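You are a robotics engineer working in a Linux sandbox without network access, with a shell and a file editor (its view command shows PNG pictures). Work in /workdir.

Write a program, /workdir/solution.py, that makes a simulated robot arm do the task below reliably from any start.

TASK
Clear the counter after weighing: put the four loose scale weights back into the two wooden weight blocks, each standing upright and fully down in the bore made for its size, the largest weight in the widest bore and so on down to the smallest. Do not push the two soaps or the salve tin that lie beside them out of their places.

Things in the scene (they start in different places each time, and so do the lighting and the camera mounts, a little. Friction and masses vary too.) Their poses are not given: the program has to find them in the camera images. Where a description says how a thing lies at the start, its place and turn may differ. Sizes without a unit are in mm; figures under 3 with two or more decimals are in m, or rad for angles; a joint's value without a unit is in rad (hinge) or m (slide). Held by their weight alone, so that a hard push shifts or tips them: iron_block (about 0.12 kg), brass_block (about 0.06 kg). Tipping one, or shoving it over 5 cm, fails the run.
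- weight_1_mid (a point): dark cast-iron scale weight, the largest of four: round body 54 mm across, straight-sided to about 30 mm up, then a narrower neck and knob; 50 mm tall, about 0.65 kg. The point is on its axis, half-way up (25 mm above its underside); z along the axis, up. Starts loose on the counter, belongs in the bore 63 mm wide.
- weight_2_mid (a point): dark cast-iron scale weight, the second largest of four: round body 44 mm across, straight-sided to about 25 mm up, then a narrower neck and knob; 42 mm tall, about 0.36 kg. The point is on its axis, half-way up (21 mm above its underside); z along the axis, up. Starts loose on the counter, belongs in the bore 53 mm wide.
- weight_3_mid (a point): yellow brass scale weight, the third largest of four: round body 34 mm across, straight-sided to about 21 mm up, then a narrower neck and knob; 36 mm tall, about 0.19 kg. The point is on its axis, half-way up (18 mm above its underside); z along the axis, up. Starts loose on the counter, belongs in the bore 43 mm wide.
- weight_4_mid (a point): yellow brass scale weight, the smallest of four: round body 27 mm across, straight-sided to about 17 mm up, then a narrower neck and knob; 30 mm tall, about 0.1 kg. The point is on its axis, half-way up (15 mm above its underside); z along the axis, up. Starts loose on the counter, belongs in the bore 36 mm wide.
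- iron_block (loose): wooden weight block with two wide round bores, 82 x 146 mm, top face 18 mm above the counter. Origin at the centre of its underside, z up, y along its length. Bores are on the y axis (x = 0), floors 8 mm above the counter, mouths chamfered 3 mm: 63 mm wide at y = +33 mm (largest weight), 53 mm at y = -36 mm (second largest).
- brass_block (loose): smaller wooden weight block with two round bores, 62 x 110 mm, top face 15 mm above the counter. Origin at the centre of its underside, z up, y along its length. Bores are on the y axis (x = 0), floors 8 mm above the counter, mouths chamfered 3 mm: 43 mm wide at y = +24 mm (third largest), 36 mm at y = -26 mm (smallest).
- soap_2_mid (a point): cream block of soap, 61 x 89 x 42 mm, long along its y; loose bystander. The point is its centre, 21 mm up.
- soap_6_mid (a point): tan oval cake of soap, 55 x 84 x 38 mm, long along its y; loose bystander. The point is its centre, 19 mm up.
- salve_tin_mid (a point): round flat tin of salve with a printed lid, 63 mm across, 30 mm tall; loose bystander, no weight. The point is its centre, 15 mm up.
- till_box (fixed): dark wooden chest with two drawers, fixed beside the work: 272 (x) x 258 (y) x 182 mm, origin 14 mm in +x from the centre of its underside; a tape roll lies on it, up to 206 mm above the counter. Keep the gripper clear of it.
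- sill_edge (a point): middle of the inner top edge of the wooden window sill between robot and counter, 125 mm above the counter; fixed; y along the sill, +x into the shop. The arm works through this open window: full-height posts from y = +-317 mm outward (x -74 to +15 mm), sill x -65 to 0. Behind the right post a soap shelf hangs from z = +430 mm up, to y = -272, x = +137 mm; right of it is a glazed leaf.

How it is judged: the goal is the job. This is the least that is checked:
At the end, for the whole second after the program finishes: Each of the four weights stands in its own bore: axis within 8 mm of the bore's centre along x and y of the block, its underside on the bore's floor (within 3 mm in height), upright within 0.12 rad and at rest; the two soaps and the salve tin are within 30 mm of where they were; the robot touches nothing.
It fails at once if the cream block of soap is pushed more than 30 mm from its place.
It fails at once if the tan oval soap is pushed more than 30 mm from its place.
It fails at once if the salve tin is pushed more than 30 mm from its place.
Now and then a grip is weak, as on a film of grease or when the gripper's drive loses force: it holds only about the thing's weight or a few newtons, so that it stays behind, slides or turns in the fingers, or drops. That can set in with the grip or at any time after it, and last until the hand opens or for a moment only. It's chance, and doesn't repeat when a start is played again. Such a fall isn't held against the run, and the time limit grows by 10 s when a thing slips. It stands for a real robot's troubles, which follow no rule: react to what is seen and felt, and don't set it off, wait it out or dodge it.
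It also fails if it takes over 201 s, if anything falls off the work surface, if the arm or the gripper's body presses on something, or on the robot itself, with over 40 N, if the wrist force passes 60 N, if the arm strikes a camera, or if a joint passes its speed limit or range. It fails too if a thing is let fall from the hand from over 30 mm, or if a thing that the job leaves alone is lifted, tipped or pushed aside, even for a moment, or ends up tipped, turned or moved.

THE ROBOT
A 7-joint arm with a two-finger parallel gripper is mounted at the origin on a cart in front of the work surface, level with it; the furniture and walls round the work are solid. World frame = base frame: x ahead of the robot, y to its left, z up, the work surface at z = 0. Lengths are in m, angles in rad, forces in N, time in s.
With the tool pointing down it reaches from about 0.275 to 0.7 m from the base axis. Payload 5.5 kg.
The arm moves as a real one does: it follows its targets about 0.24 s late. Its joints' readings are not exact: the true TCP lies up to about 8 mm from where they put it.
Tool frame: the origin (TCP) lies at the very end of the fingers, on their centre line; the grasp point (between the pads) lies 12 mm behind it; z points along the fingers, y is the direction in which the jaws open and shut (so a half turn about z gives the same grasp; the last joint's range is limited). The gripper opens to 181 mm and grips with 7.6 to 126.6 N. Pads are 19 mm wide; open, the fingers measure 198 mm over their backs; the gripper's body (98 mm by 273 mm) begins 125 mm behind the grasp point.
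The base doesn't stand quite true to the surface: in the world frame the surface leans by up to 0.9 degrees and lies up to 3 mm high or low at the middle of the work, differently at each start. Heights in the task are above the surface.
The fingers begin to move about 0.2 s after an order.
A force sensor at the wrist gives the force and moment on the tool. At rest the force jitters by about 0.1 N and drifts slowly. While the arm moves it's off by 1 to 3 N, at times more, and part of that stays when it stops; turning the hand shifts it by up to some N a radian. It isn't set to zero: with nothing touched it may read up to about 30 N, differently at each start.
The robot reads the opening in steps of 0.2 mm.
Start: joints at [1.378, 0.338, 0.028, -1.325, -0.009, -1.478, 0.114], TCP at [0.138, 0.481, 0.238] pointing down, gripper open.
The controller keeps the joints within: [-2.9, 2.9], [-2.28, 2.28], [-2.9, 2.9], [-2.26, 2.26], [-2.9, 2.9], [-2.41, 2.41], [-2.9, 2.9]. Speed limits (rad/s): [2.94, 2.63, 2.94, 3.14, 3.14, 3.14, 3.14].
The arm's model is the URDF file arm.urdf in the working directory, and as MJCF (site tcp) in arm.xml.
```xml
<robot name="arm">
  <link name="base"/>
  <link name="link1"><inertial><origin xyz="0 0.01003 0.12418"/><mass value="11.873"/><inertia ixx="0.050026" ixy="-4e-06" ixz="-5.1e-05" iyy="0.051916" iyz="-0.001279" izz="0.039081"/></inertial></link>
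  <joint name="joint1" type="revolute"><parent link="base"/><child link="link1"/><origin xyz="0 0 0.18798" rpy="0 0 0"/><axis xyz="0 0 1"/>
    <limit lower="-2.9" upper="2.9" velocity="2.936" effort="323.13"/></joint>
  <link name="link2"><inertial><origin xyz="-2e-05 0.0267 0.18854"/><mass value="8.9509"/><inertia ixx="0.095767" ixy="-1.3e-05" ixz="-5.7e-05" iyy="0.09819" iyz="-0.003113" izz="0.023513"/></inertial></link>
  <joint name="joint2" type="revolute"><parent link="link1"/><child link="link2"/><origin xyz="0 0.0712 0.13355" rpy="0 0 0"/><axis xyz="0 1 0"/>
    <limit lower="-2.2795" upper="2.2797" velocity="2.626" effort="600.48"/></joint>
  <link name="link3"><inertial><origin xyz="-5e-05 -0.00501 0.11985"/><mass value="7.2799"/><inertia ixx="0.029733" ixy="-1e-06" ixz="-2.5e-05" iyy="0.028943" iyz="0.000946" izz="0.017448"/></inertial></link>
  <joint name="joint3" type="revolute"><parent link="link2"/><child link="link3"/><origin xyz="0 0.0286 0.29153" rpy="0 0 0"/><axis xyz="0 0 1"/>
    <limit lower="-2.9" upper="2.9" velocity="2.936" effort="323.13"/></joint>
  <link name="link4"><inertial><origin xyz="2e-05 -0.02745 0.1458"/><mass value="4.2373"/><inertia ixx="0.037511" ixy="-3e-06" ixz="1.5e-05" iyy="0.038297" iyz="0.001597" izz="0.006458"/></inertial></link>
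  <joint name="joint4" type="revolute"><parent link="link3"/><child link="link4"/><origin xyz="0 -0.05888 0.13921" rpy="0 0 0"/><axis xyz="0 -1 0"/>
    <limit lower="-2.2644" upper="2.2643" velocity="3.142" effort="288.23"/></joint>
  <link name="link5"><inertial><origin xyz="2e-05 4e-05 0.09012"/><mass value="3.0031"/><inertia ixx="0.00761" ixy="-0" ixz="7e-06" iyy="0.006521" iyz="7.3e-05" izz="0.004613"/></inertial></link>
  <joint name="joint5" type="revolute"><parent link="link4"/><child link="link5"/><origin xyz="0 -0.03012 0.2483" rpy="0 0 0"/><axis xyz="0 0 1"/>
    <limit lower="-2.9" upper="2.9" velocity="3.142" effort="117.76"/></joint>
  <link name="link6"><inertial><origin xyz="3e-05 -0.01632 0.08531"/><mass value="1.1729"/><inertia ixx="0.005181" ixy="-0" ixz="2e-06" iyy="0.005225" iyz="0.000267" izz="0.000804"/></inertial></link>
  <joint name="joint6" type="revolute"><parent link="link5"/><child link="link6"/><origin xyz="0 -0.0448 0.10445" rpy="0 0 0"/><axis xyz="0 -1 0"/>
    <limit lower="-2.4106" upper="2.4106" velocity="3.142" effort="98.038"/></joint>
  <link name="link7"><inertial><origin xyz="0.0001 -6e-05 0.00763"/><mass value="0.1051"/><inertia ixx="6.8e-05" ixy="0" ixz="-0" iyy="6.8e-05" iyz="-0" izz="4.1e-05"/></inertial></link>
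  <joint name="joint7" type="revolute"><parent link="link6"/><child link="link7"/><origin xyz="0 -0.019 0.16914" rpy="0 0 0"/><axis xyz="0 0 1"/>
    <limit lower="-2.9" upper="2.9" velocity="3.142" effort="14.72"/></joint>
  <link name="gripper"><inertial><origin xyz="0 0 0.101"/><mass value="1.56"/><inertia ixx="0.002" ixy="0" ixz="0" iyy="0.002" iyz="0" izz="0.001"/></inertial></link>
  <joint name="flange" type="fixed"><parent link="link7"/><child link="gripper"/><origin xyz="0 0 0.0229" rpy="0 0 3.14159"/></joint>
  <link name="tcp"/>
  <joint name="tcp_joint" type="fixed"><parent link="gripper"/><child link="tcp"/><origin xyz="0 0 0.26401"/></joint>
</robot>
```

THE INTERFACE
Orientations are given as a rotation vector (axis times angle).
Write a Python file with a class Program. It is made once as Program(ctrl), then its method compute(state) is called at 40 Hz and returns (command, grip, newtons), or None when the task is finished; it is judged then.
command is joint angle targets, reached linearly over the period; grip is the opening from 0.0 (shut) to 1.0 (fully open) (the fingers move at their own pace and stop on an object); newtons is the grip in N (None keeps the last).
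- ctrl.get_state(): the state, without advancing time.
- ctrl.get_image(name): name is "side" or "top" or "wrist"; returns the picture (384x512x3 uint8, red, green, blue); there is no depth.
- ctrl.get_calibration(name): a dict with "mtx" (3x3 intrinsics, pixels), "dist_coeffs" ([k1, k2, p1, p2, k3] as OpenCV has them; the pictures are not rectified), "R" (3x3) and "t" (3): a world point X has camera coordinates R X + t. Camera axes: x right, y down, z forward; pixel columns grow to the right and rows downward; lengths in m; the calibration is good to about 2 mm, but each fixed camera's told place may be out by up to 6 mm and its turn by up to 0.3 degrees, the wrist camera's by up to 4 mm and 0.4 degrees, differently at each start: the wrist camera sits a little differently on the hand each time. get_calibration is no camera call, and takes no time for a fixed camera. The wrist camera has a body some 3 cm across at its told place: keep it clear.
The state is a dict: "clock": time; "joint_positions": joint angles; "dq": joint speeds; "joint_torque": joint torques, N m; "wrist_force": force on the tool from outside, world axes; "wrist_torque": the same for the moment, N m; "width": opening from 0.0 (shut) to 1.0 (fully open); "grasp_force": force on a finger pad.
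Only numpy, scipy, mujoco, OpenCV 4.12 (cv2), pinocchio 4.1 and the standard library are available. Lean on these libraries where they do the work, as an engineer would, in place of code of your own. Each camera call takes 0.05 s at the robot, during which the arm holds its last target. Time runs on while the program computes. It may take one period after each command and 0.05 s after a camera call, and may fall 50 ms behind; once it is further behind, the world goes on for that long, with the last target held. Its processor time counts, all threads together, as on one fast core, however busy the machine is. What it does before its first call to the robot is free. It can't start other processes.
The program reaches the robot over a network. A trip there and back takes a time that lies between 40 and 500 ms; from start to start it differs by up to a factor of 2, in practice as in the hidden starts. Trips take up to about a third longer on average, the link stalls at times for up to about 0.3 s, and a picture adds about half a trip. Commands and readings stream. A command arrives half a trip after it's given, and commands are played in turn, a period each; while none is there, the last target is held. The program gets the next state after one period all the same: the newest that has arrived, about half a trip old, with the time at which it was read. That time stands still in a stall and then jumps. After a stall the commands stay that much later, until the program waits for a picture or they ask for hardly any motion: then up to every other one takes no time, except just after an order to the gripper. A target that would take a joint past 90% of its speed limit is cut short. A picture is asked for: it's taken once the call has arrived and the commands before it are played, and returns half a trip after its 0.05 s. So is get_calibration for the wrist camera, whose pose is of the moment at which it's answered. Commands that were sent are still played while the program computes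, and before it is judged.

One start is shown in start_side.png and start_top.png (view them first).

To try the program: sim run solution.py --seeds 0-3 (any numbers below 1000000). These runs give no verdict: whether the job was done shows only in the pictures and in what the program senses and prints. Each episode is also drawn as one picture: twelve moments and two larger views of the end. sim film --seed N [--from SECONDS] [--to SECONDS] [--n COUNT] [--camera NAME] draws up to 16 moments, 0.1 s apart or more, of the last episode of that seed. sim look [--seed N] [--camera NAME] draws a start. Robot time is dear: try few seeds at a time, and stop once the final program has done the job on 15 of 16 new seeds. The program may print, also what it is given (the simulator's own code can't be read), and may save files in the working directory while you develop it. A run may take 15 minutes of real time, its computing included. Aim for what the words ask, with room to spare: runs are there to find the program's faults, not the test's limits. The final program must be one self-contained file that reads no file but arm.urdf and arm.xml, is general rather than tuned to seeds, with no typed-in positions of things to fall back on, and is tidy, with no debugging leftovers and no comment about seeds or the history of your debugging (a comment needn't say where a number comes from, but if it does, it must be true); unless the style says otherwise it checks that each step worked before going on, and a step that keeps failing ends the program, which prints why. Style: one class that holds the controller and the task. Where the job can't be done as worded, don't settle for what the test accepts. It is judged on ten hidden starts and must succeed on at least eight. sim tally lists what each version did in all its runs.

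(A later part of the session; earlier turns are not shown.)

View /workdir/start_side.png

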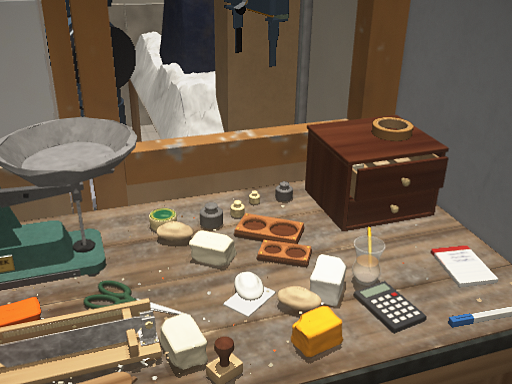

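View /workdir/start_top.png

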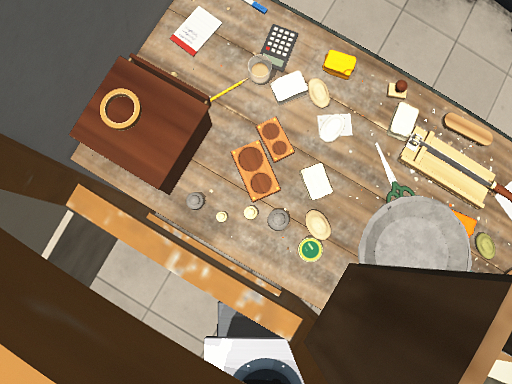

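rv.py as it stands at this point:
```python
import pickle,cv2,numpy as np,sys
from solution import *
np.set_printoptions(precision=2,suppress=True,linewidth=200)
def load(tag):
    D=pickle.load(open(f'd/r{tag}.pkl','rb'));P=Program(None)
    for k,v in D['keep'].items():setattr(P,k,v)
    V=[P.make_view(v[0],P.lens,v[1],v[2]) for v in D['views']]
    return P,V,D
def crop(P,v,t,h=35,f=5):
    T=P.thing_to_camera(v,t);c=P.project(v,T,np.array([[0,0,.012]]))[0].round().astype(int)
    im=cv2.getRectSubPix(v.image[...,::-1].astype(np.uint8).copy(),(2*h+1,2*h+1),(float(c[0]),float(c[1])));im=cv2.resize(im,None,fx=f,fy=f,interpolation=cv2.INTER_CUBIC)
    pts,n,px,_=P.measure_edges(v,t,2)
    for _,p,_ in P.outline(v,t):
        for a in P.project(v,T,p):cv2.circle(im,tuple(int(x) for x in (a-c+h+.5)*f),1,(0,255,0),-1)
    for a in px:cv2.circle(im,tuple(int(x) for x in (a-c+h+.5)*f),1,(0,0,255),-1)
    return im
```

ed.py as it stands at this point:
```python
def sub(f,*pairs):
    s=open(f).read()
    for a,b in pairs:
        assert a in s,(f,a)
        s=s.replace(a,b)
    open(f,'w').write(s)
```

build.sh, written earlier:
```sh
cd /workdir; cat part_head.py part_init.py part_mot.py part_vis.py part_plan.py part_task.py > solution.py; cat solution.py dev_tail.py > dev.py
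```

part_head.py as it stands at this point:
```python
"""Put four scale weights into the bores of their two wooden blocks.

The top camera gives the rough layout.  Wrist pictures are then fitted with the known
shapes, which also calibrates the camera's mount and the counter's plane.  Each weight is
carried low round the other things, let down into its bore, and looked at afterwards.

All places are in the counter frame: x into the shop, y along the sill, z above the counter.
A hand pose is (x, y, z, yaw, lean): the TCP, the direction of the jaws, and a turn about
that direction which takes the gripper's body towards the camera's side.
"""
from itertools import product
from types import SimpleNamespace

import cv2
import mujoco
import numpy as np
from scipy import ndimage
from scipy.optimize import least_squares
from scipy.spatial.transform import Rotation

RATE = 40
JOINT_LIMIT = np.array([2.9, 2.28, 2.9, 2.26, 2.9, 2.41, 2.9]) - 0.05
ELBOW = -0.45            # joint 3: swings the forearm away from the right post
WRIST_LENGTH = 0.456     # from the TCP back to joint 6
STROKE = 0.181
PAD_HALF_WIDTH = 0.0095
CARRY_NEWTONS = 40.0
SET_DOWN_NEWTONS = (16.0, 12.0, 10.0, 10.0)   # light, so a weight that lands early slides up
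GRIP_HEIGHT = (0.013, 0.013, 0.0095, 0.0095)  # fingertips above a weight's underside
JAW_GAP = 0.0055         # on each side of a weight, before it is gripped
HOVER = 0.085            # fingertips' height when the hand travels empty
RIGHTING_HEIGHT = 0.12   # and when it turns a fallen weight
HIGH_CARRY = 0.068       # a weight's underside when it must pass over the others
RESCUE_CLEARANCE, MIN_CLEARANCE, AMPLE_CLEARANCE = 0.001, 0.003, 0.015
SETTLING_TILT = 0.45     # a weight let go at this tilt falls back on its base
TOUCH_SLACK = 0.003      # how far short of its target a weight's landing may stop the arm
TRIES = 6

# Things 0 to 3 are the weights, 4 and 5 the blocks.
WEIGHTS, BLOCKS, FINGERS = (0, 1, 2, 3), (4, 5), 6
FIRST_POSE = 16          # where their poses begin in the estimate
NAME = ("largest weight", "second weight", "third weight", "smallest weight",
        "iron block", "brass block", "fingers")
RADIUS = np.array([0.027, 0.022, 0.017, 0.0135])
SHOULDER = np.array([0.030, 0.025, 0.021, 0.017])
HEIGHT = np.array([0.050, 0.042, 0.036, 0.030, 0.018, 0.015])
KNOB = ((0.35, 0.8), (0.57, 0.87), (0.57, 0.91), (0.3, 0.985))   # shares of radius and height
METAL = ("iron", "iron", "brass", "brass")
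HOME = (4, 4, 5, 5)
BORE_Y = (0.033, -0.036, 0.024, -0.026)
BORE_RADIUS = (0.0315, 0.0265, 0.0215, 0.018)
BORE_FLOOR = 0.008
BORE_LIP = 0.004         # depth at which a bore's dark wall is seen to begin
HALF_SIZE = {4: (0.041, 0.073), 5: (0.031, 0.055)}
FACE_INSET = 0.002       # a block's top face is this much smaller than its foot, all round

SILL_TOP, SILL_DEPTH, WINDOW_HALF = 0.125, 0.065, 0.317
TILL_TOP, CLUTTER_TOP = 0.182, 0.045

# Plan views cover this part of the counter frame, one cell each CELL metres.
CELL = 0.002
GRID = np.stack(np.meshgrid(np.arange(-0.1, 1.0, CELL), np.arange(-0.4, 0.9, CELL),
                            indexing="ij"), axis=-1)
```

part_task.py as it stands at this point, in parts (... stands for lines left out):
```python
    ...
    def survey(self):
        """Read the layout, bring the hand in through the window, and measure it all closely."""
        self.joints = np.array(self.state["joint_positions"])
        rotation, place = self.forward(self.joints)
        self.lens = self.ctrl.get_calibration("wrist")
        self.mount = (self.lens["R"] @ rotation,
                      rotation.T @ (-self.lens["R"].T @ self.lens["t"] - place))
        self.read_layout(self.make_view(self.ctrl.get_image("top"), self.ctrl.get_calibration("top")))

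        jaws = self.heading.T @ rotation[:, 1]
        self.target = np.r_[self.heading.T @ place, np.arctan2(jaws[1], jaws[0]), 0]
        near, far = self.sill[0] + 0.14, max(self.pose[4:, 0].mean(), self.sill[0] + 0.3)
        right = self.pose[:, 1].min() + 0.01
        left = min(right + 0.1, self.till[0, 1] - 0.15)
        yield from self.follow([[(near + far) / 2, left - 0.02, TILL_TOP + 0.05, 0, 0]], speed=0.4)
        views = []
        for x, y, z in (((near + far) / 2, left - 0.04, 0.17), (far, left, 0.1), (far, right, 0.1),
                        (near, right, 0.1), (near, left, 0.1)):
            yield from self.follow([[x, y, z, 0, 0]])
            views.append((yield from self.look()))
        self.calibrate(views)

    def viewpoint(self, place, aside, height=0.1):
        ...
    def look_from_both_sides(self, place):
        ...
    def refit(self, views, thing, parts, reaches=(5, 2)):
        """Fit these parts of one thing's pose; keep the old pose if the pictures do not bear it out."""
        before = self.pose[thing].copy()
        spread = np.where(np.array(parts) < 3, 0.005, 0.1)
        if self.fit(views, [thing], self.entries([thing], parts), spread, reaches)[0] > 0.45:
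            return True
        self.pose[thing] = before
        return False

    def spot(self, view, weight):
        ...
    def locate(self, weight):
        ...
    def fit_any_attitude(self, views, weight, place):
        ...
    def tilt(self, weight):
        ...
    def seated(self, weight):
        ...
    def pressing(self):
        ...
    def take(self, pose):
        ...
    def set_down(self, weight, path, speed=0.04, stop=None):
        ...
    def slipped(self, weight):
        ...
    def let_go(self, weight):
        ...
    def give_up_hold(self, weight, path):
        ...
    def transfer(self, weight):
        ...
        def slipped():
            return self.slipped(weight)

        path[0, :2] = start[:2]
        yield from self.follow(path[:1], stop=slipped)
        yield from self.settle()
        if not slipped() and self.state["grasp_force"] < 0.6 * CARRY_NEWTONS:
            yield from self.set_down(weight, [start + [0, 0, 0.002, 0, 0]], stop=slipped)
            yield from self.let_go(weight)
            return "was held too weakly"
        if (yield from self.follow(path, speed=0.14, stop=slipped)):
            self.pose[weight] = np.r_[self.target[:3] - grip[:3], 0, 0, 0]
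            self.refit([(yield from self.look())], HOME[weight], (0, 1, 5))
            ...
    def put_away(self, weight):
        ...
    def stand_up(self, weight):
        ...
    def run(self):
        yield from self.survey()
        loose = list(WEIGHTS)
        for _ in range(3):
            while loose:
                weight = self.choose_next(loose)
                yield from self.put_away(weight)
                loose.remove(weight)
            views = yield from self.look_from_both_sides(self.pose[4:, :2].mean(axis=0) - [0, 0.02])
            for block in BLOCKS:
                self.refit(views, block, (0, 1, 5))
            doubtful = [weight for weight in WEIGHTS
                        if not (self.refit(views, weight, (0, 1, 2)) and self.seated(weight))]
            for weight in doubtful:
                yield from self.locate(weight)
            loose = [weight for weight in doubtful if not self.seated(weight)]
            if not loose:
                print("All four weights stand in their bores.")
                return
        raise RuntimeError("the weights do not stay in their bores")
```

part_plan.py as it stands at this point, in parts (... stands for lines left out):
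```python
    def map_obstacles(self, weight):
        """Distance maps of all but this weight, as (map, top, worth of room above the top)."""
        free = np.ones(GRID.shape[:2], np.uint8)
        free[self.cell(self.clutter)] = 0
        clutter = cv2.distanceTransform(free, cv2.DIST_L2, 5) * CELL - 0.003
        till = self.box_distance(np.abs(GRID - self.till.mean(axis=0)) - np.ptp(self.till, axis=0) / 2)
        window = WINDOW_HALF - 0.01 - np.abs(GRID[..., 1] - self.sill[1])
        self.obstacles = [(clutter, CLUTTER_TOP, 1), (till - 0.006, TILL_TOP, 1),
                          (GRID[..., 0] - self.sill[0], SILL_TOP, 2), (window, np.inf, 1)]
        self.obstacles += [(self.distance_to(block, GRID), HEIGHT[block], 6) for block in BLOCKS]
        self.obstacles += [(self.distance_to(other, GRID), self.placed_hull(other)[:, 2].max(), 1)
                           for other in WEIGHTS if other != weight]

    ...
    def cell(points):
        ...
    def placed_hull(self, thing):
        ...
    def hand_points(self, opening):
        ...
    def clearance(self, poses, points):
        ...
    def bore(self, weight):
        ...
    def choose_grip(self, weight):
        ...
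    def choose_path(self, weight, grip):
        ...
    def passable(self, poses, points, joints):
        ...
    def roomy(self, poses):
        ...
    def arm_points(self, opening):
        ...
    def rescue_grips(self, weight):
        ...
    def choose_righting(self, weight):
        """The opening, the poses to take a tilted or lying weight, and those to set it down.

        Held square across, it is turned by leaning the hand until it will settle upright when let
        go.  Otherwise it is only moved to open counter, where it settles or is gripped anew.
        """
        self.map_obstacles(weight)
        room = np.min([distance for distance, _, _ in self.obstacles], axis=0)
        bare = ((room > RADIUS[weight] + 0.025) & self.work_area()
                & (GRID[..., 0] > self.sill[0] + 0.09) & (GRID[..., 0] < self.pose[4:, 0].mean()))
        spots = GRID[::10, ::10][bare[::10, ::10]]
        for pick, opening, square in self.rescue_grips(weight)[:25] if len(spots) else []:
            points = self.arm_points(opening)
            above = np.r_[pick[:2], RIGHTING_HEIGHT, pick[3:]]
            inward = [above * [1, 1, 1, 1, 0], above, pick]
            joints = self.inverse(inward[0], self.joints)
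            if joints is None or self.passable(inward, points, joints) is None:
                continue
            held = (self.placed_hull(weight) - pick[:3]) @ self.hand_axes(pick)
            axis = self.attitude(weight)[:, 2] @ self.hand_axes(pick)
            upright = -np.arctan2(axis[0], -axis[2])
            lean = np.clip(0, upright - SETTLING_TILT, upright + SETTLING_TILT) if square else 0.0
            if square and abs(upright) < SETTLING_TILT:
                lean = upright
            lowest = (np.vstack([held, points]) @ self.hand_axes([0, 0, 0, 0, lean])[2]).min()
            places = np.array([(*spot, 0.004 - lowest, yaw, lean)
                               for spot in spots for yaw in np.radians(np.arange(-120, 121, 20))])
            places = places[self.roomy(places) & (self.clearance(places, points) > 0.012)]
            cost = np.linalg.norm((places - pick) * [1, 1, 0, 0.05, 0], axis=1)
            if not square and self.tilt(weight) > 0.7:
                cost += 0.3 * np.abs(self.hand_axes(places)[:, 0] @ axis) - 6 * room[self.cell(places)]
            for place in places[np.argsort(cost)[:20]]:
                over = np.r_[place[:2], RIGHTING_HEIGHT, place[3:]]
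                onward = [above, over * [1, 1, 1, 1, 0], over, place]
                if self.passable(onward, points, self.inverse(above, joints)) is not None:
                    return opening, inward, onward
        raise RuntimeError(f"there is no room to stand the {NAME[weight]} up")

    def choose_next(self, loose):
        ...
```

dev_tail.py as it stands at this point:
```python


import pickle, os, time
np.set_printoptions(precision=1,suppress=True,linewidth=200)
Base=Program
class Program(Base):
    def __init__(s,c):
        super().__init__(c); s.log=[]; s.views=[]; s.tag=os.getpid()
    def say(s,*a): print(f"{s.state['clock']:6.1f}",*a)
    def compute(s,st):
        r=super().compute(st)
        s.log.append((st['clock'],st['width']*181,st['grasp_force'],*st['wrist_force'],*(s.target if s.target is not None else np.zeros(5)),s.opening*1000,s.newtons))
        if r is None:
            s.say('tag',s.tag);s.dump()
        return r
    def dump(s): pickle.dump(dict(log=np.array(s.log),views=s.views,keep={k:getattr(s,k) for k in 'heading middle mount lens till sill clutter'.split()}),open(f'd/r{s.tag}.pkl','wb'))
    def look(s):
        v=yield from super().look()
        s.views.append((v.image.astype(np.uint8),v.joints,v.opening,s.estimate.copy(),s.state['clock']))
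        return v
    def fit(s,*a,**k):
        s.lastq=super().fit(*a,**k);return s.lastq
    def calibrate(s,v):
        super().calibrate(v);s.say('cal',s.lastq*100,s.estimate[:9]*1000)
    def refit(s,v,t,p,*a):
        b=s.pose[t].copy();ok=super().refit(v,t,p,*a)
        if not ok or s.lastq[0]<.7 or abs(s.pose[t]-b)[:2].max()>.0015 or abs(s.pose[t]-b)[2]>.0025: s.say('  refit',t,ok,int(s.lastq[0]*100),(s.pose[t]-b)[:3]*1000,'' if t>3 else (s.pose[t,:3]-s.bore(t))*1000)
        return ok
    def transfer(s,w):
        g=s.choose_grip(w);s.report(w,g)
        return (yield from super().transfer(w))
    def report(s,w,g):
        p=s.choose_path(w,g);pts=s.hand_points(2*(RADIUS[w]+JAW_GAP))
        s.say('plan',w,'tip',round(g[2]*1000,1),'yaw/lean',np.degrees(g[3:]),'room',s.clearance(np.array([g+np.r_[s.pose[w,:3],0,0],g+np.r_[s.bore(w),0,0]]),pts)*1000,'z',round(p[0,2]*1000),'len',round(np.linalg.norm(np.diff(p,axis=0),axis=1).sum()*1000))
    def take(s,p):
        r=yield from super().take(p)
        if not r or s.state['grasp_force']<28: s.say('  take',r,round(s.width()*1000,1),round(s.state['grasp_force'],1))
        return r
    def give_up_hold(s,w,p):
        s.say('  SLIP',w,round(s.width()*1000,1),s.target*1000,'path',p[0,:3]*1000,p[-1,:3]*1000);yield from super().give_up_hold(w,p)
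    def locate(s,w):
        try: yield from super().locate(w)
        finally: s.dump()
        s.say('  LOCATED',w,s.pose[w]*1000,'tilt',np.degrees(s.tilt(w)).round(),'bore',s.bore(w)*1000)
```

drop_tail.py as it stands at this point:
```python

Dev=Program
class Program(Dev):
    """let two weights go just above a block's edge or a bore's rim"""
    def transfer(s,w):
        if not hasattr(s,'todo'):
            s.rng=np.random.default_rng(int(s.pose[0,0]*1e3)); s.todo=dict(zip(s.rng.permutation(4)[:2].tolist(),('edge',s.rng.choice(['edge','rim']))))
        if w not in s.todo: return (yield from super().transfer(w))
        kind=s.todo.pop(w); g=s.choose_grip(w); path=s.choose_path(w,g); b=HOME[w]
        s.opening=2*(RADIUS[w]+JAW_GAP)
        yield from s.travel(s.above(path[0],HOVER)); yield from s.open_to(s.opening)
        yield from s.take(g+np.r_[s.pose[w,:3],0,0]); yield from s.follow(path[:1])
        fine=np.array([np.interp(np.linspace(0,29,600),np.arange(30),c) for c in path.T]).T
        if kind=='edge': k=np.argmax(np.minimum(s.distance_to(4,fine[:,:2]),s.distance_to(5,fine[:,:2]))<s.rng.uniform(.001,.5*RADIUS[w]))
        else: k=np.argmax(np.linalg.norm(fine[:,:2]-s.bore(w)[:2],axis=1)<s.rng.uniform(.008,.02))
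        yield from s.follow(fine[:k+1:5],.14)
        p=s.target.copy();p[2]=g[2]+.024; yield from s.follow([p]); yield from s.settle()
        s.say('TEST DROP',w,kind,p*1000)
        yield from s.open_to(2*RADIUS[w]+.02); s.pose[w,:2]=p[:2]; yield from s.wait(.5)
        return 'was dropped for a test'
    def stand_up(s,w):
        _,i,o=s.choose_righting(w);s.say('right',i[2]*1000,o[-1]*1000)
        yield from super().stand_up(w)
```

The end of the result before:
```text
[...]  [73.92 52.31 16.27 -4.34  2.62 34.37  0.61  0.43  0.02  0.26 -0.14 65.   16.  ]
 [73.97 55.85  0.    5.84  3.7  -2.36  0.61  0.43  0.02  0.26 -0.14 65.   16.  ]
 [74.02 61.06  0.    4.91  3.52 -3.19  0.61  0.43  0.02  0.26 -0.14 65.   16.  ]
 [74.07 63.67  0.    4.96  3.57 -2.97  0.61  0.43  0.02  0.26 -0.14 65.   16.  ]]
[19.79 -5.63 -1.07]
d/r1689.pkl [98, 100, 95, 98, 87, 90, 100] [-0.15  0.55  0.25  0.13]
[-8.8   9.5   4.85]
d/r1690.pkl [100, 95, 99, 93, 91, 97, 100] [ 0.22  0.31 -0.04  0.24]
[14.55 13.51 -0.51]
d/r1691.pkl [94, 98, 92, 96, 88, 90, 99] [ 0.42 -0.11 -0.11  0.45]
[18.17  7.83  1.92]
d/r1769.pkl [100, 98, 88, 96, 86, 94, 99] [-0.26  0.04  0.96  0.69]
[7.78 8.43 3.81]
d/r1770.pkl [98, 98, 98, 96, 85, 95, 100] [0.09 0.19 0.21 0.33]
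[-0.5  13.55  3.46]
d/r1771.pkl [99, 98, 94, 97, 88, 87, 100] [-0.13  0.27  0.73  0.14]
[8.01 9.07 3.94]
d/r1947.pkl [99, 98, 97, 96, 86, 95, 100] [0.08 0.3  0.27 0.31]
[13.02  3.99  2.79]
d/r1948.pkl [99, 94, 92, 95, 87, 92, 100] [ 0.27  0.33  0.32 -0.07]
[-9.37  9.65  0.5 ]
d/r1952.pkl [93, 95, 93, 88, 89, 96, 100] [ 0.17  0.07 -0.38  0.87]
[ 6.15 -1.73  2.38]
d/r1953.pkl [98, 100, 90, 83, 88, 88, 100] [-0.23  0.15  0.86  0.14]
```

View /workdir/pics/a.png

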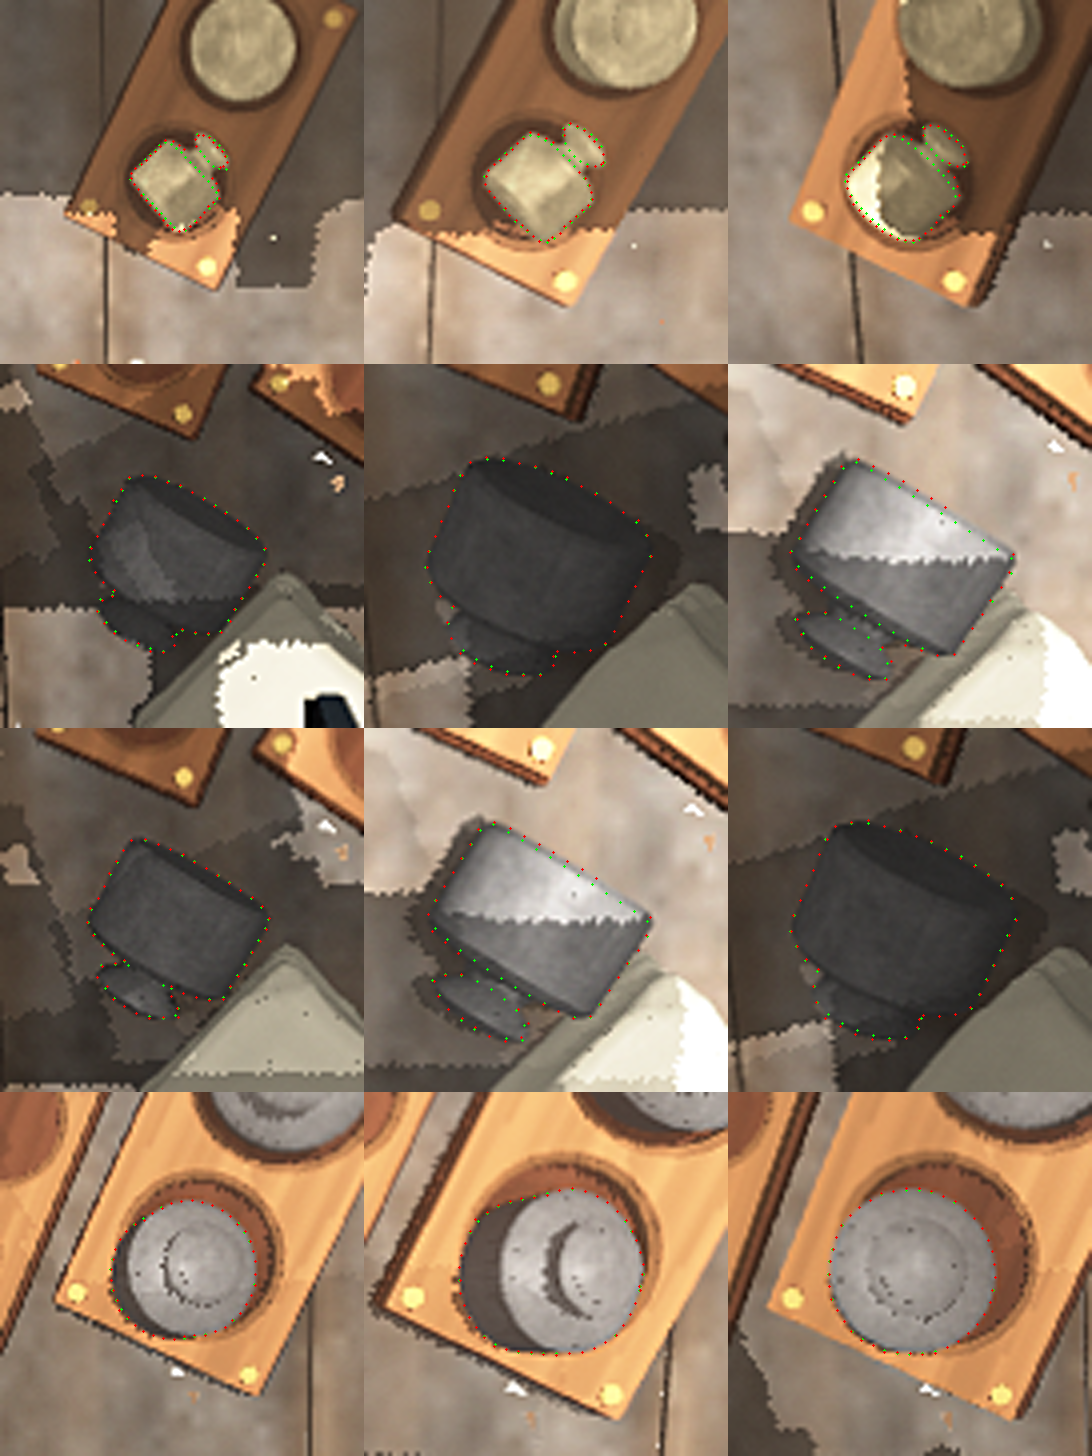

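```bash
cd /workdir; cat > t12.py <<'E'
from rv import *
import glob
for f in sorted(glob.glob('d/r*')):
  P,V,D=load(f[3:-4]);L=D['log']
  for v,r in zip(V,D['views']):
    k=np.searchsorted(L[:,0],r[4])
    if k<len(L) and L[k-3,2]>20:
      P.estimate[:]=r[3];w=int(np.argmin(abs(2*RADIUS-v.opening)));b=HOME[w]
      q=P.fit([v],[b],P.entries([b],(0,1,2,5)),np.array([.005,.005,.003,.1]),(5,2))
      seg=L[k:k+130];print(f,w,'r',int(np.hypot(*P.bore(w)[:2])*1000),'z',round(P.pose[b,2]*1000,1),q.round(2),'push',round(seg[:,5].max()-seg[0,5]-[6.4,3.5,1.9,1][w],1))
E
OMP_NUM_THREADS=1 python t12.py | sort -k4 -n
```

```text
d/r2093.pkl 1 r 528 z 0.9 [0.98] push 0.6
d/r1771.pkl 3 r 564 z 0.1 [1.] push 1.1
d/r2094.pkl 1 r 564 z 0.1 [0.98] push 0.1
d/r1769.pkl 1 r 567 z 0.3 [0.97] push 0.6
d/r2335.pkl 2 r 574 z 0.7 [0.95] push -0.0
d/r2208.pkl 3 r 581 z 0.3 [0.8] push 0.7
d/r2338.pkl 3 r 587 z 1.6 [0.92] push 0.7
d/r2093.pkl 0 r 594 z 1.0 [0.97] push 1.3
d/r1771.pkl 1 r 601 z -0.2 [0.96] push 0.2
d/r1771.pkl 2 r 610 z -0.4 [0.95] push 1.1
d/r2208.pkl 1 r 610 z 1.1 [0.83] push 0.8
d/r2208.pkl 2 r 624 z 0.1 [0.76] push 0.6
d/r2094.pkl 0 r 627 z 1.3 [0.97] push 0.7
d/r2093.pkl 3 r 629 z 0.7 [0.97] push 1.6
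d/r2338.pkl 2 r 631 z 0.6 [0.92] push 0.8
d/r1769.pkl 0 r 632 z 1.7 [1.] push 2.1
d/r1771.pkl 0 r 655 z -0.0 [0.97] push 0.5
d/r2094.pkl 3 r 657 z 1.8 [0.98] push 1.0
d/r2338.pkl 1 r 657 z 2.6 [0.98] push 16.9
d/r2096.pkl 0 r 666 z 1.0 [0.92] push 9.8
d/r2208.pkl 0 r 666 z 1.0 [0.9] push 8.1
d/r1769.pkl 3 r 667 z 1.0 [0.98] push 0.4
d/r2093.pkl 2 r 671 z 0.4 [1.] push 1.3
d/r2335.pkl 1 r 681 z 1.2 [0.97] push 0.3
d/r2094.pkl 2 r 698 z 1.7 [1.] push 10.7
d/r1769.pkl 2 r 712 z 1.0 [0.95] push 10.8
d/r2338.pkl 0 r 719 z 1.7 [1.] push 0.2
d/r2091.pkl 0 r 739 z 1.8 [1.] push 10.2
d/r2335.pkl 0 r 742 z 0.9 [0.97] push 38.4
```

```bash
cd /workdir; python - <<'E'
from ed import sub
sub('part_head.py',("(16.0, 12.0, 10.0, 10.0)","(13.0, 10.0, 8.0, 8.0)"),("TRIES = 6","TRIES = 8"))
sub('part_task.py',("HOME[weight], (0, 1, 5))","HOME[weight], (0, 1, 2, 5))"),
("self.refit(views, block, (0, 1, 5))\n","self.refit(views, block, (0, 1, 2, 5))\n"),
("spread = np.where(np.array(parts) < 3, 0.005, 0.1)","spread = np.array([0.005, 0.005, 0.002, 0.1, 0.1, 0.1])[list(parts)]"),
("max(self.pose[4:, 0].mean(), self.sill[0] + 0.3)","max(self.pose[4:, 0].max(), self.sill[0] + 0.3)"),
("            yield from self.follow([[x, y, z, 0, 0]])\n","            yield from self.follow([self.above(np.array([x, y, 0, 0, 0]), z)])\n"),
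("0.0012]","0.001]"))
sub('part_plan.py',("HEIGHT[block], 6) for block in BLOCKS]","self.pose[block, 2] + HEIGHT[block], 6)\n                           for block in BLOCKS]"))
sub('dev_tail.py',("        super().calibrate(v);","        super().calibrate(v);"))
E
sh build.sh; sim run drop.py --seeds 14,7,16,23
```

```text
seed 14: stopped at 211.01 s: out of time (211.01 s, 12.47 s of it while the program computed)
  peaks (forces smoothed over 0.04 s; joint_speed as a share of its limit): {'wrist_N': 16.98, 'joint_speed': 0.44}
  printed:
      17.3 cal [100.   98.6  90.2  85.5  87.1  89.7 100. ] [ 0.6  0.4  1.6 -3.6 -1.8 -0.8  5.  -2.8  2.2]
      28.3 TEST DROP 0 edge [ 544.   434.3   38.3  130.9 -140. ]
    The largest weight was dropped for a test; looking for it.
      38.2   refit 4 True 88 [ 1.7 -1.   0. ] 
      38.2   LOCATED 0 [  542.7   446.2    27.7   -21.4 -1592.1     0. ] tilt 91.0 bore [601.4 430.7   8. ]
    The largest weight is tilted; standing it up.
      38.2 right [ 521.2  449.2   24.7 -275.2 -450. ] [  320.    260.     29.3 -1745.3     0. ]
      63.6   LOCATED 0 [  320.6   238.1    22.6 -1451.3    22.4     0. ] tilt 83.0 bore [601.8 430.7   8. ]
    The largest weight is tilted; standing it up.
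      63.6 right [320.8 252.4  17.9 -15.4 300. ] [ 320.   260.    24.7 1396.3 -701.4]
      90.8   LOCATED 0 [334.4 255.2   0.    0.    0.    0. ] tilt 0.0 bore [601.9 430.7   8. ]
      90.8 plan 0 tip 14.3 yaw/lean [ 0. -8.] room [22.1 16.4] z 53 len 424
     108.4 plan 1 tip 13.0 yaw/lean [7.5 0. ] room [15. 18.] z 45 len 174
     123.4 plan 2 tip 9.5 yaw/lean [0. 0.] room [20.7 15. ] z 40 len 99
     144.7 TEST DROP 3 rim [445.3 259.2  33.5   0.    0. ]
    The smallest weight was dropped for a test; looking for it.
     154.6   LOCATED 3 [ 449.6  266.    19.8 -990.7 1189.4    0. ] tilt 89.0 bore [457.9 271.3   7.8]
    The smallest weight is tilted; standing it up.
     154.6 right [ 456.8  272.    20.  -876.3  300. ] [ 400.   220.    17.8 1396.3 -797.9]
     184.5   LOCATED 3 [409.1 218.9   0.    0.    0.    0. ] tilt 0.0 bore [458.  271.5   7.8]
     184.5 plan 3 tip 9.5 yaw/lean [0. 0.] room [17.1 15. ] z 40 len 72
     187.4   refit 3 True 64 [-0.2 -0.6  0. ] [-49.1 -53.2  -7.8]
     191.6   SLIP 3 0.4 [408.9 218.3  39.5   0.    0. ] path [408.9 218.3  39.5] [458.  271.5  39.5]
    The smallest weight slipped; looking for it.
     201.7   LOCATED 3 [408.4 217.8   0.    0.    0.    0. ] tilt 0.0 bore [457.9 271.7   7.8]
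     201.7 plan 3 tip 9.5 yaw/lean [0. 0.] room [18.9 15. ] z 40 len 73
     204.6   refit 3 True 69 [ 0.  -0.8  0. ] [-49.4 -54.7  -7.8]
seed 7: stopped at 221.01 s: out of time (221.01 s, 13.12 s of it while the program computed)
  peaks (forces smoothed over 0.04 s; joint_speed as a share of its limit): {'wrist_N': 8.53, 'joint_speed': 0.43}
  printed:
      17.6 cal [ 99.5  96.1  90.6  95.5  87.7  89.5 100. ] [-1.2  3.1  2.1 -6.4  2.9 -4.1 13.3  5.2  2.4]
      17.6 plan 0 tip 13.0 yaw/lean [0. 0.] room [30.5 18. ] z 53 len 315
      35.4 plan 1 tip 13.0 yaw/lean [0. 0.] room [18.2 18. ] z 45 len 201
      59.7 TEST DROP 2 edge [464.1 393.4  33.5 130.9   0. ]
    The third weight was dropped for a test; looking for it.
      69.8   LOCATED 2 [  455.2   388.     16.9  -837.9 -1421.8     0. ] tilt 95.0 bore [509.3 394.5   8. ]
    The third weight is tilted; standing it up.
      69.8 right [ 440.8  394.7   18.  -270.7 -150. ] [  360.    260.     23.9 -1396.3     0. ]
      93.1   LOCATED 2 [  359.2   242.3    12.9 -1508.8    72.8     0. ] tilt 87.0 bore [509.1 394.3   8. ]
    The third weight is tilted; standing it up.
      93.1 right [359.7 252.7   6.7 -48.2 150. ] [ 360.   260.    17.  1396.3 -910.6]
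     122.3   LOCATED 2 [373.1 256.9   0.    0.    0.    0. ] tilt 0.0 bore [509.1 394.3   8. ]
     122.3 plan 2 tip 9.5 yaw/lean [7.5 0. ] room [43.  13.2] z 40 len 216
     146.0 TEST DROP 3 edge [455.2 356.1  33.5 261.8   0. ]
    The smallest weight was dropped for a test; looking for it.
     155.7   LOCATED 3 [  426.2   368.5    20.4  -965.2 -1941.6     0. ] tilt 124.0 bore [487.8 349.3   8.7]
    The smallest weight is tilted; standing it up.
     155.7 right [418.9 371.8   8.2 324.1   0. ] [ 340.   360.    13.4 -698.1    0. ]
     178.0   LOCATED 3 [  327.9   341.     10.6 -1302.    678.      0. ] tilt 84.0 bore [487.6 349.1   8.7]
    The smallest weight is tilted; standing it up.
     178.0 right [ 331.8  348.3    4.7 -480.1  150. ] [ 340.   340.    13.2 1047.2 -867.9]
     206.3   LOCATED 3 [353.6 329.5   0.    0.    0.    0. ] tilt 0.0 bore [487.6 349.1   8.7]
     206.3 plan 3 tip 9.5 yaw/lean [15.  0.] room [43.   9.6] z 40 len 136
seed 16: ran (52.6 s, 7.86 s of it while the program computed)
  peaks (forces smoothed over 0.04 s; joint_speed as a share of its limit): {'wrist_N': 8.87, 'joint_speed': 0.31}
  printed:
      14.9 cal [ 98.5  97.8  95.   96.5  93.2  90.4 100. ] [ 1.2  2.   3.  -4.2  0.6  1.3 -7.5  5.5  2.9]
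      14.9 plan 0 tip 13.7 yaw/lean [ 0. -4.] room [26.7 14.7] z 53 len 300
      38.9 TEST DROP 1 edge [523.1 325.1  37.    0.    0. ]
    The second weight was dropped for a test; looking for it.
      47.7   LOCATED 1 [ 503.2  314.5   21.8 1692.7 -329.     0. ] tilt 99.0 bore [545.6 365.7   9.6]
    The second weight is tilted; standing it up.
    Stopped: there is no room to stand the second weight up
      47.7 tag 2496
seed 23: ran (128.65 s, 9.15 s of it while the program computed)
  peaks (forces smoothed over 0.04 s; joint_speed as a share of its limit): {'wrist_N': 8.78, 'joint_speed': 0.28}
  printed:
      17.7 cal [ 96.7  98.6  96.4  85.8  84.5  93.8 100. ] [-0.   1.8  4.4 -4.7  3.8  1.2 -3.5 -1.3  3.3]
      17.7 plan 2 tip 9.5 yaw/lean [15.  0.] room [19.6 10.2] z 40 len 245
      35.2 plan 3 tip 9.5 yaw/lean [0. 0.] room [17.5 10.3] z 40 len 176
      58.8 TEST DROP 0 edge [ 415.6  381.8   38.3 -523.6 -140. ]
    The largest weight was dropped for a test; looking for it.
      69.1   LOCATED 0 [ 409.9  384.1   11.5 -291.7 -424.5    0. ] tilt 30.0 bore [466.4 375.9   8. ]
    The largest weight is tilted; standing it up.
      69.1 right [ 403.3  389.3   22.9  445.1 -150. ] [ 380.   420.    28.     0.  -155.8]
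      91.8   LOCATED 0 [383.9 411.    0.    0.    0.    0. ] tilt 0.0 bore [467.3 375.6   8. ]
      91.8 plan 0 tip 13.0 yaw/lean [0. 0.] room [ 6.8 18. ] z 53 len 91
     114.3 TEST DROP 1 edge [412.1 282.1  37.    0.    0. ]
    The second weight was dropped for a test; looking for it.
     124.5   LOCATED 1 [  390.6   251.8    29.9  1714.  -1295.9     0. ] tilt 123.0 bore [427.6 319.    9.1]
    The second weight is tilted; standing it up.
    Stopped: there is no room to stand the second weight up
     124.5 tag 2498
seed 7 drawn, picture: /workdir/pics/film_60_7.png
seed 14 drawn, picture: /workdir/pics/film_60_14.png
seed 16 drawn, picture: /workdir/pics/film_60_16.png
seed 23 drawn, picture: /workdir/pics/film_60_23.png
4 run
```

```bash
cd /workdir; cat > t13.py <<'E'
from rv import *
rows=[]
for tag,w in ((2496,1),(2498,1)):
  P,V,D=load(tag);P.estimate[:]=D['views'][-1][3];W=V[-3:];P.joints=V[-1].joints.copy()
  pl,sc=P.spot(W[0],w);P.fit_any_attitude(W,w,pl);P.map_obstacles(w);G=P.rescue_grips(w)
  room = np.min([d for d, _, _ in P.obstacles], axis=0)
  bare = ((room > RADIUS[w] + 0.025) & P.work_area()& (GRID[..., 0] > P.sill[0] + 0.09) & (GRID[..., 0] < P.pose[4:, 0].mean()))
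  print(len(G),bare[::10,::10].sum(),[(g[0][2:].round(2),g[2]) for g in G[:5]])
  rows.append(np.hstack([crop(P,v,w,80,3) for v in W]))
cv2.imwrite('pics/a.png',np.vstack(rows))
E
OMP_NUM_THREADS=1 python t13.py
```

View /workdir/pics/a.png

```text
132 43 [(array([ 0.01,  0.07, -0.3 ]), np.True_), (array([ 0.01, -0.19, -0.3 ]), np.True_), (array([ 0.01,  0.07, -0.15]), np.True_), (array([ 0.01,  0.07, -0.  ]), np.True_), (array([ 0.01, -0.19, -0.15]), np.True_)]
168 54 [(array([ 0.02, -0.65, -0.15]), np.True_), (array([ 0.02, -0.65, -0.  ]), np.True_), (array([ 0.02, -0.91, -0.15]), np.True_), (array([ 0.02, -0.39, -0.15]), np.True_), (array([ 0.02, -0.65,  0.15]), np.True_)]
```

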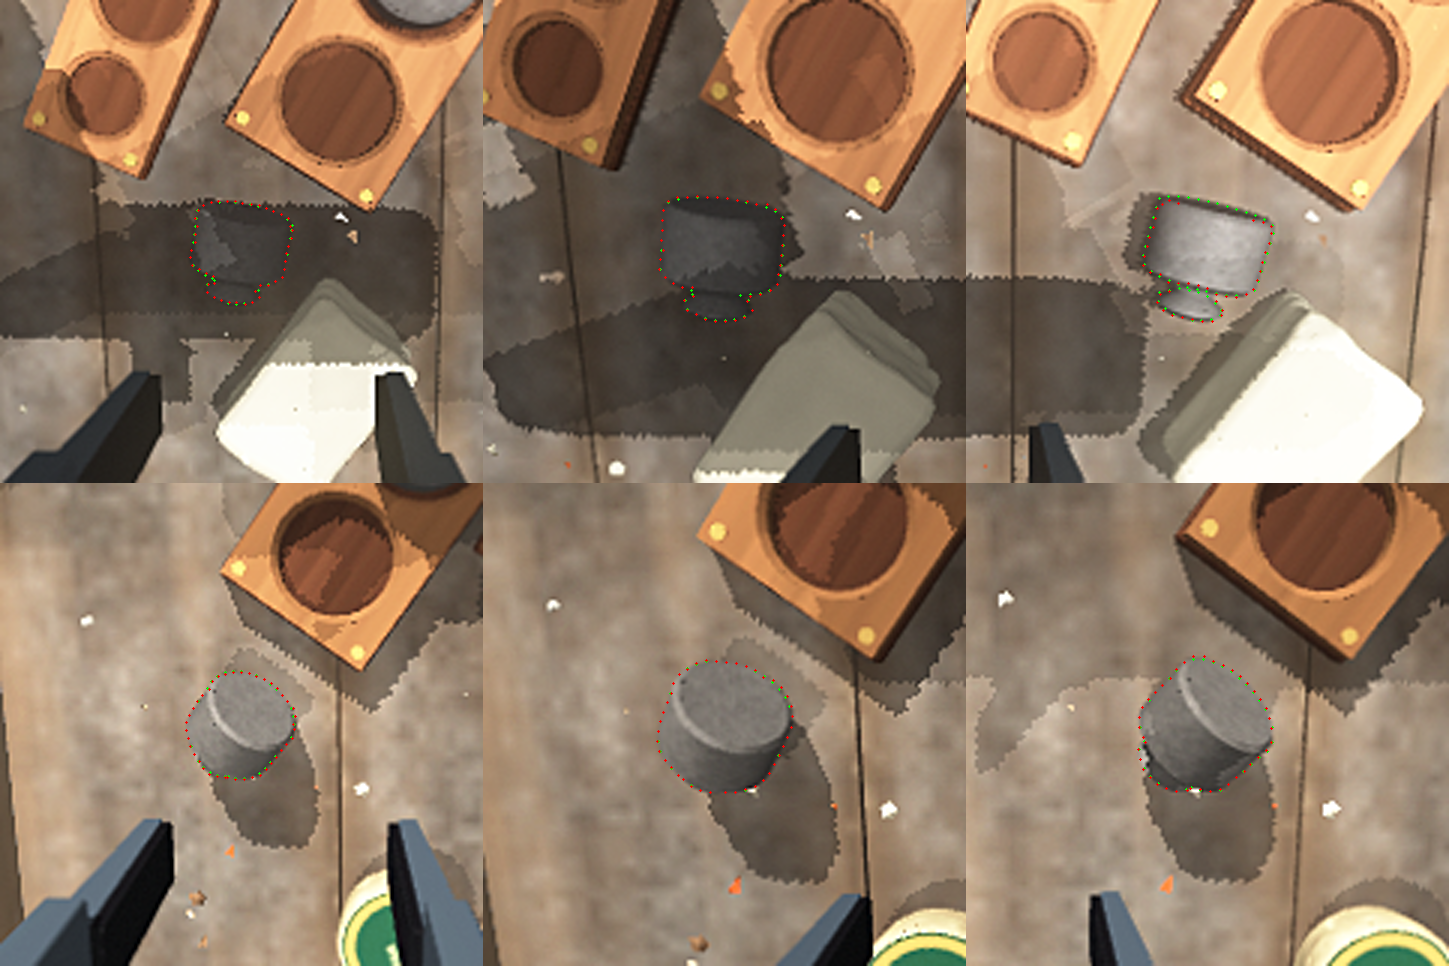

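```bash
cd /workdir; python - <<'E'
from ed import sub
sub('part_plan.py',
("        for pick, opening, square in self.rescue_grips(weight)[:25] if len(spots) else []:\n",
"""        grips = self.rescue_grips(weight)[:15] if len(spots) else []
        for left_over, (pick, opening, square) in product((SETTLING_TILT, np.pi / 2), grips):
"""),
("""            lean = np.clip(0, upright - SETTLING_TILT, upright + SETTLING_TILT) if square else 0.0
            if square and abs(upright) < SETTLING_TILT:
                lean = upright
""","""            lean = np.clip(0, upright - left_over, upright + left_over) if square else 0.0
"""),
("            if not square and self.tilt(weight) > 0.7:\n","            if (left_over if square else self.tilt(weight)) > 0.7:      # it will still be lying\n"),
("            if len(places)" if False else "            for place in places[np.argsort(cost)[:20]]:","            for place in places[np.argsort(cost)[:12]]:"),
("""            places = places[self.roomy(places) & (self.clearance(places, points) > 0.012)]
""","""            places = places[self.roomy(places) & (self.clearance(places, points) > 0.012)]
            if len(places) == 0:
                continue
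"""),
("go.  Otherwise it is only moved to open counter, where it settles or is gripped anew.","go.  Failing that it is only moved to open counter, where it settles or is gripped anew."))
sub('part_head.py',("SETTLING_TILT = 0.45 ","SETTLING_TILT = 0.55 "))
sub('drop_tail.py',("permutation(4)[:2]","permutation(4)[:1]"))
E
sh build.sh; sed -i 's/^  rows.append.*/  import time;t=time.process_time();op,i,o=P.choose_righting(w);print(time.process_time()-t,i[2],o[-1])/; /^cv2.imwrite/d' t13.py; OMP_NUM_THREADS=1 python t13.py; sim run drop.py --seeds 30,31,32
```

```text
132 43 [(array([ 0.01,  0.07, -0.3 ]), np.True_), (array([ 0.01, -0.19, -0.3 ]), np.True_), (array([ 0.01,  0.07, -0.15]), np.True_), (array([ 0.01,  0.07, -0.  ]), np.True_), (array([ 0.01, -0.19, -0.15]), np.True_)]
1.0905042689999997 [ 0.5   0.3   0.01  0.07 -0.3 ] [0.34 0.26 0.02 0.35 0.  ]
168 54 [(array([ 0.02, -0.65, -0.15]), np.True_), (array([ 0.02, -0.65, -0.  ]), np.True_), (array([ 0.02, -0.91, -0.15]), np.True_), (array([ 0.02, -0.39, -0.15]), np.True_), (array([ 0.02, -0.65,  0.15]), np.True_)]
0.7272175990000003 [ 0.38  0.24  0.02 -0.65 -0.15] [ 0.34  0.2   0.02 -0.35  0.43]
seed 30: ran (148.47 s, 10.99 s of it while the program computed)
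  peaks (forces smoothed over 0.04 s; joint_speed as a share of its limit): {'wrist_N': 8.75, 'joint_speed': 0.38}
  printed:
      15.4 cal [ 93.  100.   95.5  97.3  85.2  92.4 100. ] [ 2.1  1.2  0.   3.2 -2.3 -1.8 -0.6 -9.5 -0.7]
      15.4 plan 3 tip 9.5 yaw/lean [7.5 0. ] room [37.2 15. ] z 40 len 216
      30.7 plan 0 tip 17.3 yaw/lean [-30.  -8.] room [ 4.8 13. ] z 53 len 140
      43.9 plan 1 tip 13.0 yaw/lean [0. 0.] room [26. 18.] z 45 len 152
      68.0 TEST DROP 2 edge [614.1 318.8  33.5   0.    0. ]
    The third weight was dropped for a test; looking for it.
      76.3   LOCATED 2 [ 618.1  319.2   18.2  735.9 1509.6    0. ] tilt 96.0 bore [599.9 367.6   9.3]
    The third weight is tilted; standing it up.
      76.3 right [ 628.4  314.1    9.9 1117.2   -0. ] [340.  380.   14.    0.  108.6]
      99.5   LOCATED 2 [ 339.5  389.9   13.4 1638.9  -30.9    0. ] tilt 94.0 bore [599.1 367.4   9.3]
    The third weight is tilted; standing it up.
      99.5 right [ 339.3  379.5    5.7  -18.8 -150. ] [  320.    200.     18.  -1047.2   939.2]
     125.7   LOCATED 2 [332.  206.1   0.    0.    0.    0. ] tilt 0.0 bore [599.1 367.3   9.3]
     125.7 plan 2 tip 9.5 yaw/lean [0. 0.] room [30.9 15. ] z 78 len 392
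     146.9   refit 3 True 97 [-5.7 -0.3  0.6] [-4.5 -0.9  1.8]
    All four weights stand in their bores.
     146.9 tag 2617
seed 31: ran (154.28 s, 11.57 s of it while the program computed)
  peaks (forces smoothed over 0.04 s; joint_speed as a share of its limit): {'wrist_N': 8.21, 'joint_speed': 0.34}
  printed:
      16.8 cal [ 99.2  99.5  96.8  96.4  81.   76.  100. ] [-2.9 -0.5  1.8 -2.8  6.2  4.6  9.2 -2.4  1.4]
      16.8 plan 0 tip 13.0 yaw/lean [0. 0.] room [29.5 18. ] z 53 len 237
      42.3 TEST DROP 1 edge [515.2 285.9  37.    0.    0. ]
    The second weight was dropped for a test; looking for it.
      51.8   LOCATED 1 [  504.3   256.5    30.1  1749.3 -1222.2     0. ] tilt 122.0 bore [540.6 320.    9.9]
    The second weight is tilted; standing it up.
      51.8 right [ 498.8  248.7   16.1 -609.8 -300. ] [360.  240.   19.2   0.  263.2]
      76.2   LOCATED 1 [ 359.6  259.6   21.9 1708.    14.5    0. ] tilt 98.0 bore [540.  319.8   9.9]
    The second weight is tilted; standing it up.
      76.2 right [ 359.8  246.4   17.1    8.5 -150. ] [ 340.   180.    25.  -698.1 1008.1]
     104.2   LOCATED 1 [343.3 184.2   0.    0.    0.    0. ] tilt 0.0 bore [540.  319.9   9.9]
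     104.2 plan 1 tip 13.0 yaw/lean [0. 0.] room [29.4 18. ] z 45 len 242
     119.2 plan 2 tip 9.5 yaw/lean [15.  0.] room [19.  13.8] z 40 len 164
     133.7 plan 3 tip 9.5 yaw/lean [0. 0.] room [13.4 13.6] z 40 len 159
    All four weights stand in their bores.
     152.7 tag 2618
seed 32: ran (183.41 s, 12.03 s of it while the program computed)
  peaks (forces smoothed over 0.04 s; joint_speed as a share of its limit): {'wrist_N': 17.19, 'joint_speed': 0.47}
  printed:
      17.2 cal [ 98.4 100.   97.7  98.5  89.9  89.9 100. ] [-1.3  1.3  3.2 -3.2 -3.2  4.6  0.8 -1.6  2.4]
      17.2 plan 0 tip 13.0 yaw/lean [0. 0.] room [31.8 18. ] z 53 len 256
      44.4 TEST DROP 1 edge [538.5 317.3  37.    0.    0. ]
    The second weight was dropped for a test; looking for it.
      54.2   LOCATED 1 [  523.8   287.3    30.   1207.1 -1759.2     0. ] tilt 122.0 bore [568.9 346.6   9.7]
    The second weight is tilted; standing it up.
      54.2 right [512.4 280.   15.7 339.6  -0. ] [ 420.   260.    21.3 1396.3    0. ]
      77.3   LOCATED 1 [ 420.4  273.9   29.1 2127.4  136.4    0. ] tilt 122.0 bore [568.6 346.3   9.7]
    The second weight is tilted; standing it up.
      77.3 right [ 421.1  263.3   14.8   64.  -150. ] [420.  260.   19.5   0.  411. ]
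     100.9   LOCATED 1 [ 420.   279.8   21.8 1709.5    9.1    0. ] tilt 98.0 bore [568.7 346.3   9.7]
    The second weight is tilted; standing it up.
     100.9 right [ 420.   267.2   13.     5.3 -150. ] [  380.    380.     22.9 -2094.4  1009.5]
     132.0   LOCATED 1 [390.1 374.6   0.    0.    0.    0. ] tilt 0.0 bore [568.3 346.6   9.7]
     132.0 plan 1 tip 13.0 yaw/lean [0. 0.] room [15.8 18. ] z 45 len 181
     146.6 plan 2 tip 9.5 yaw/lean [7.5 0. ] room [34.5 13.8] z 40 len 263
     162.3   refit 2 True 97 [ 0.9 -1.8  0. ] [ 0.9 -1.8  0. ]
     162.3 plan 3 tip 9.5 yaw/lean [0. 0.] room [19.  14.9] z 40 len 183
    All four weights stand in their bores.
     181.8 tag 2621
seed 30 drawn, picture: /workdir/pics/film_63_30.png
seed 31 drawn, picture: /workdir/pics/film_63_31.png
seed 32 drawn, picture: /workdir/pics/film_63_32.png
3 run
```

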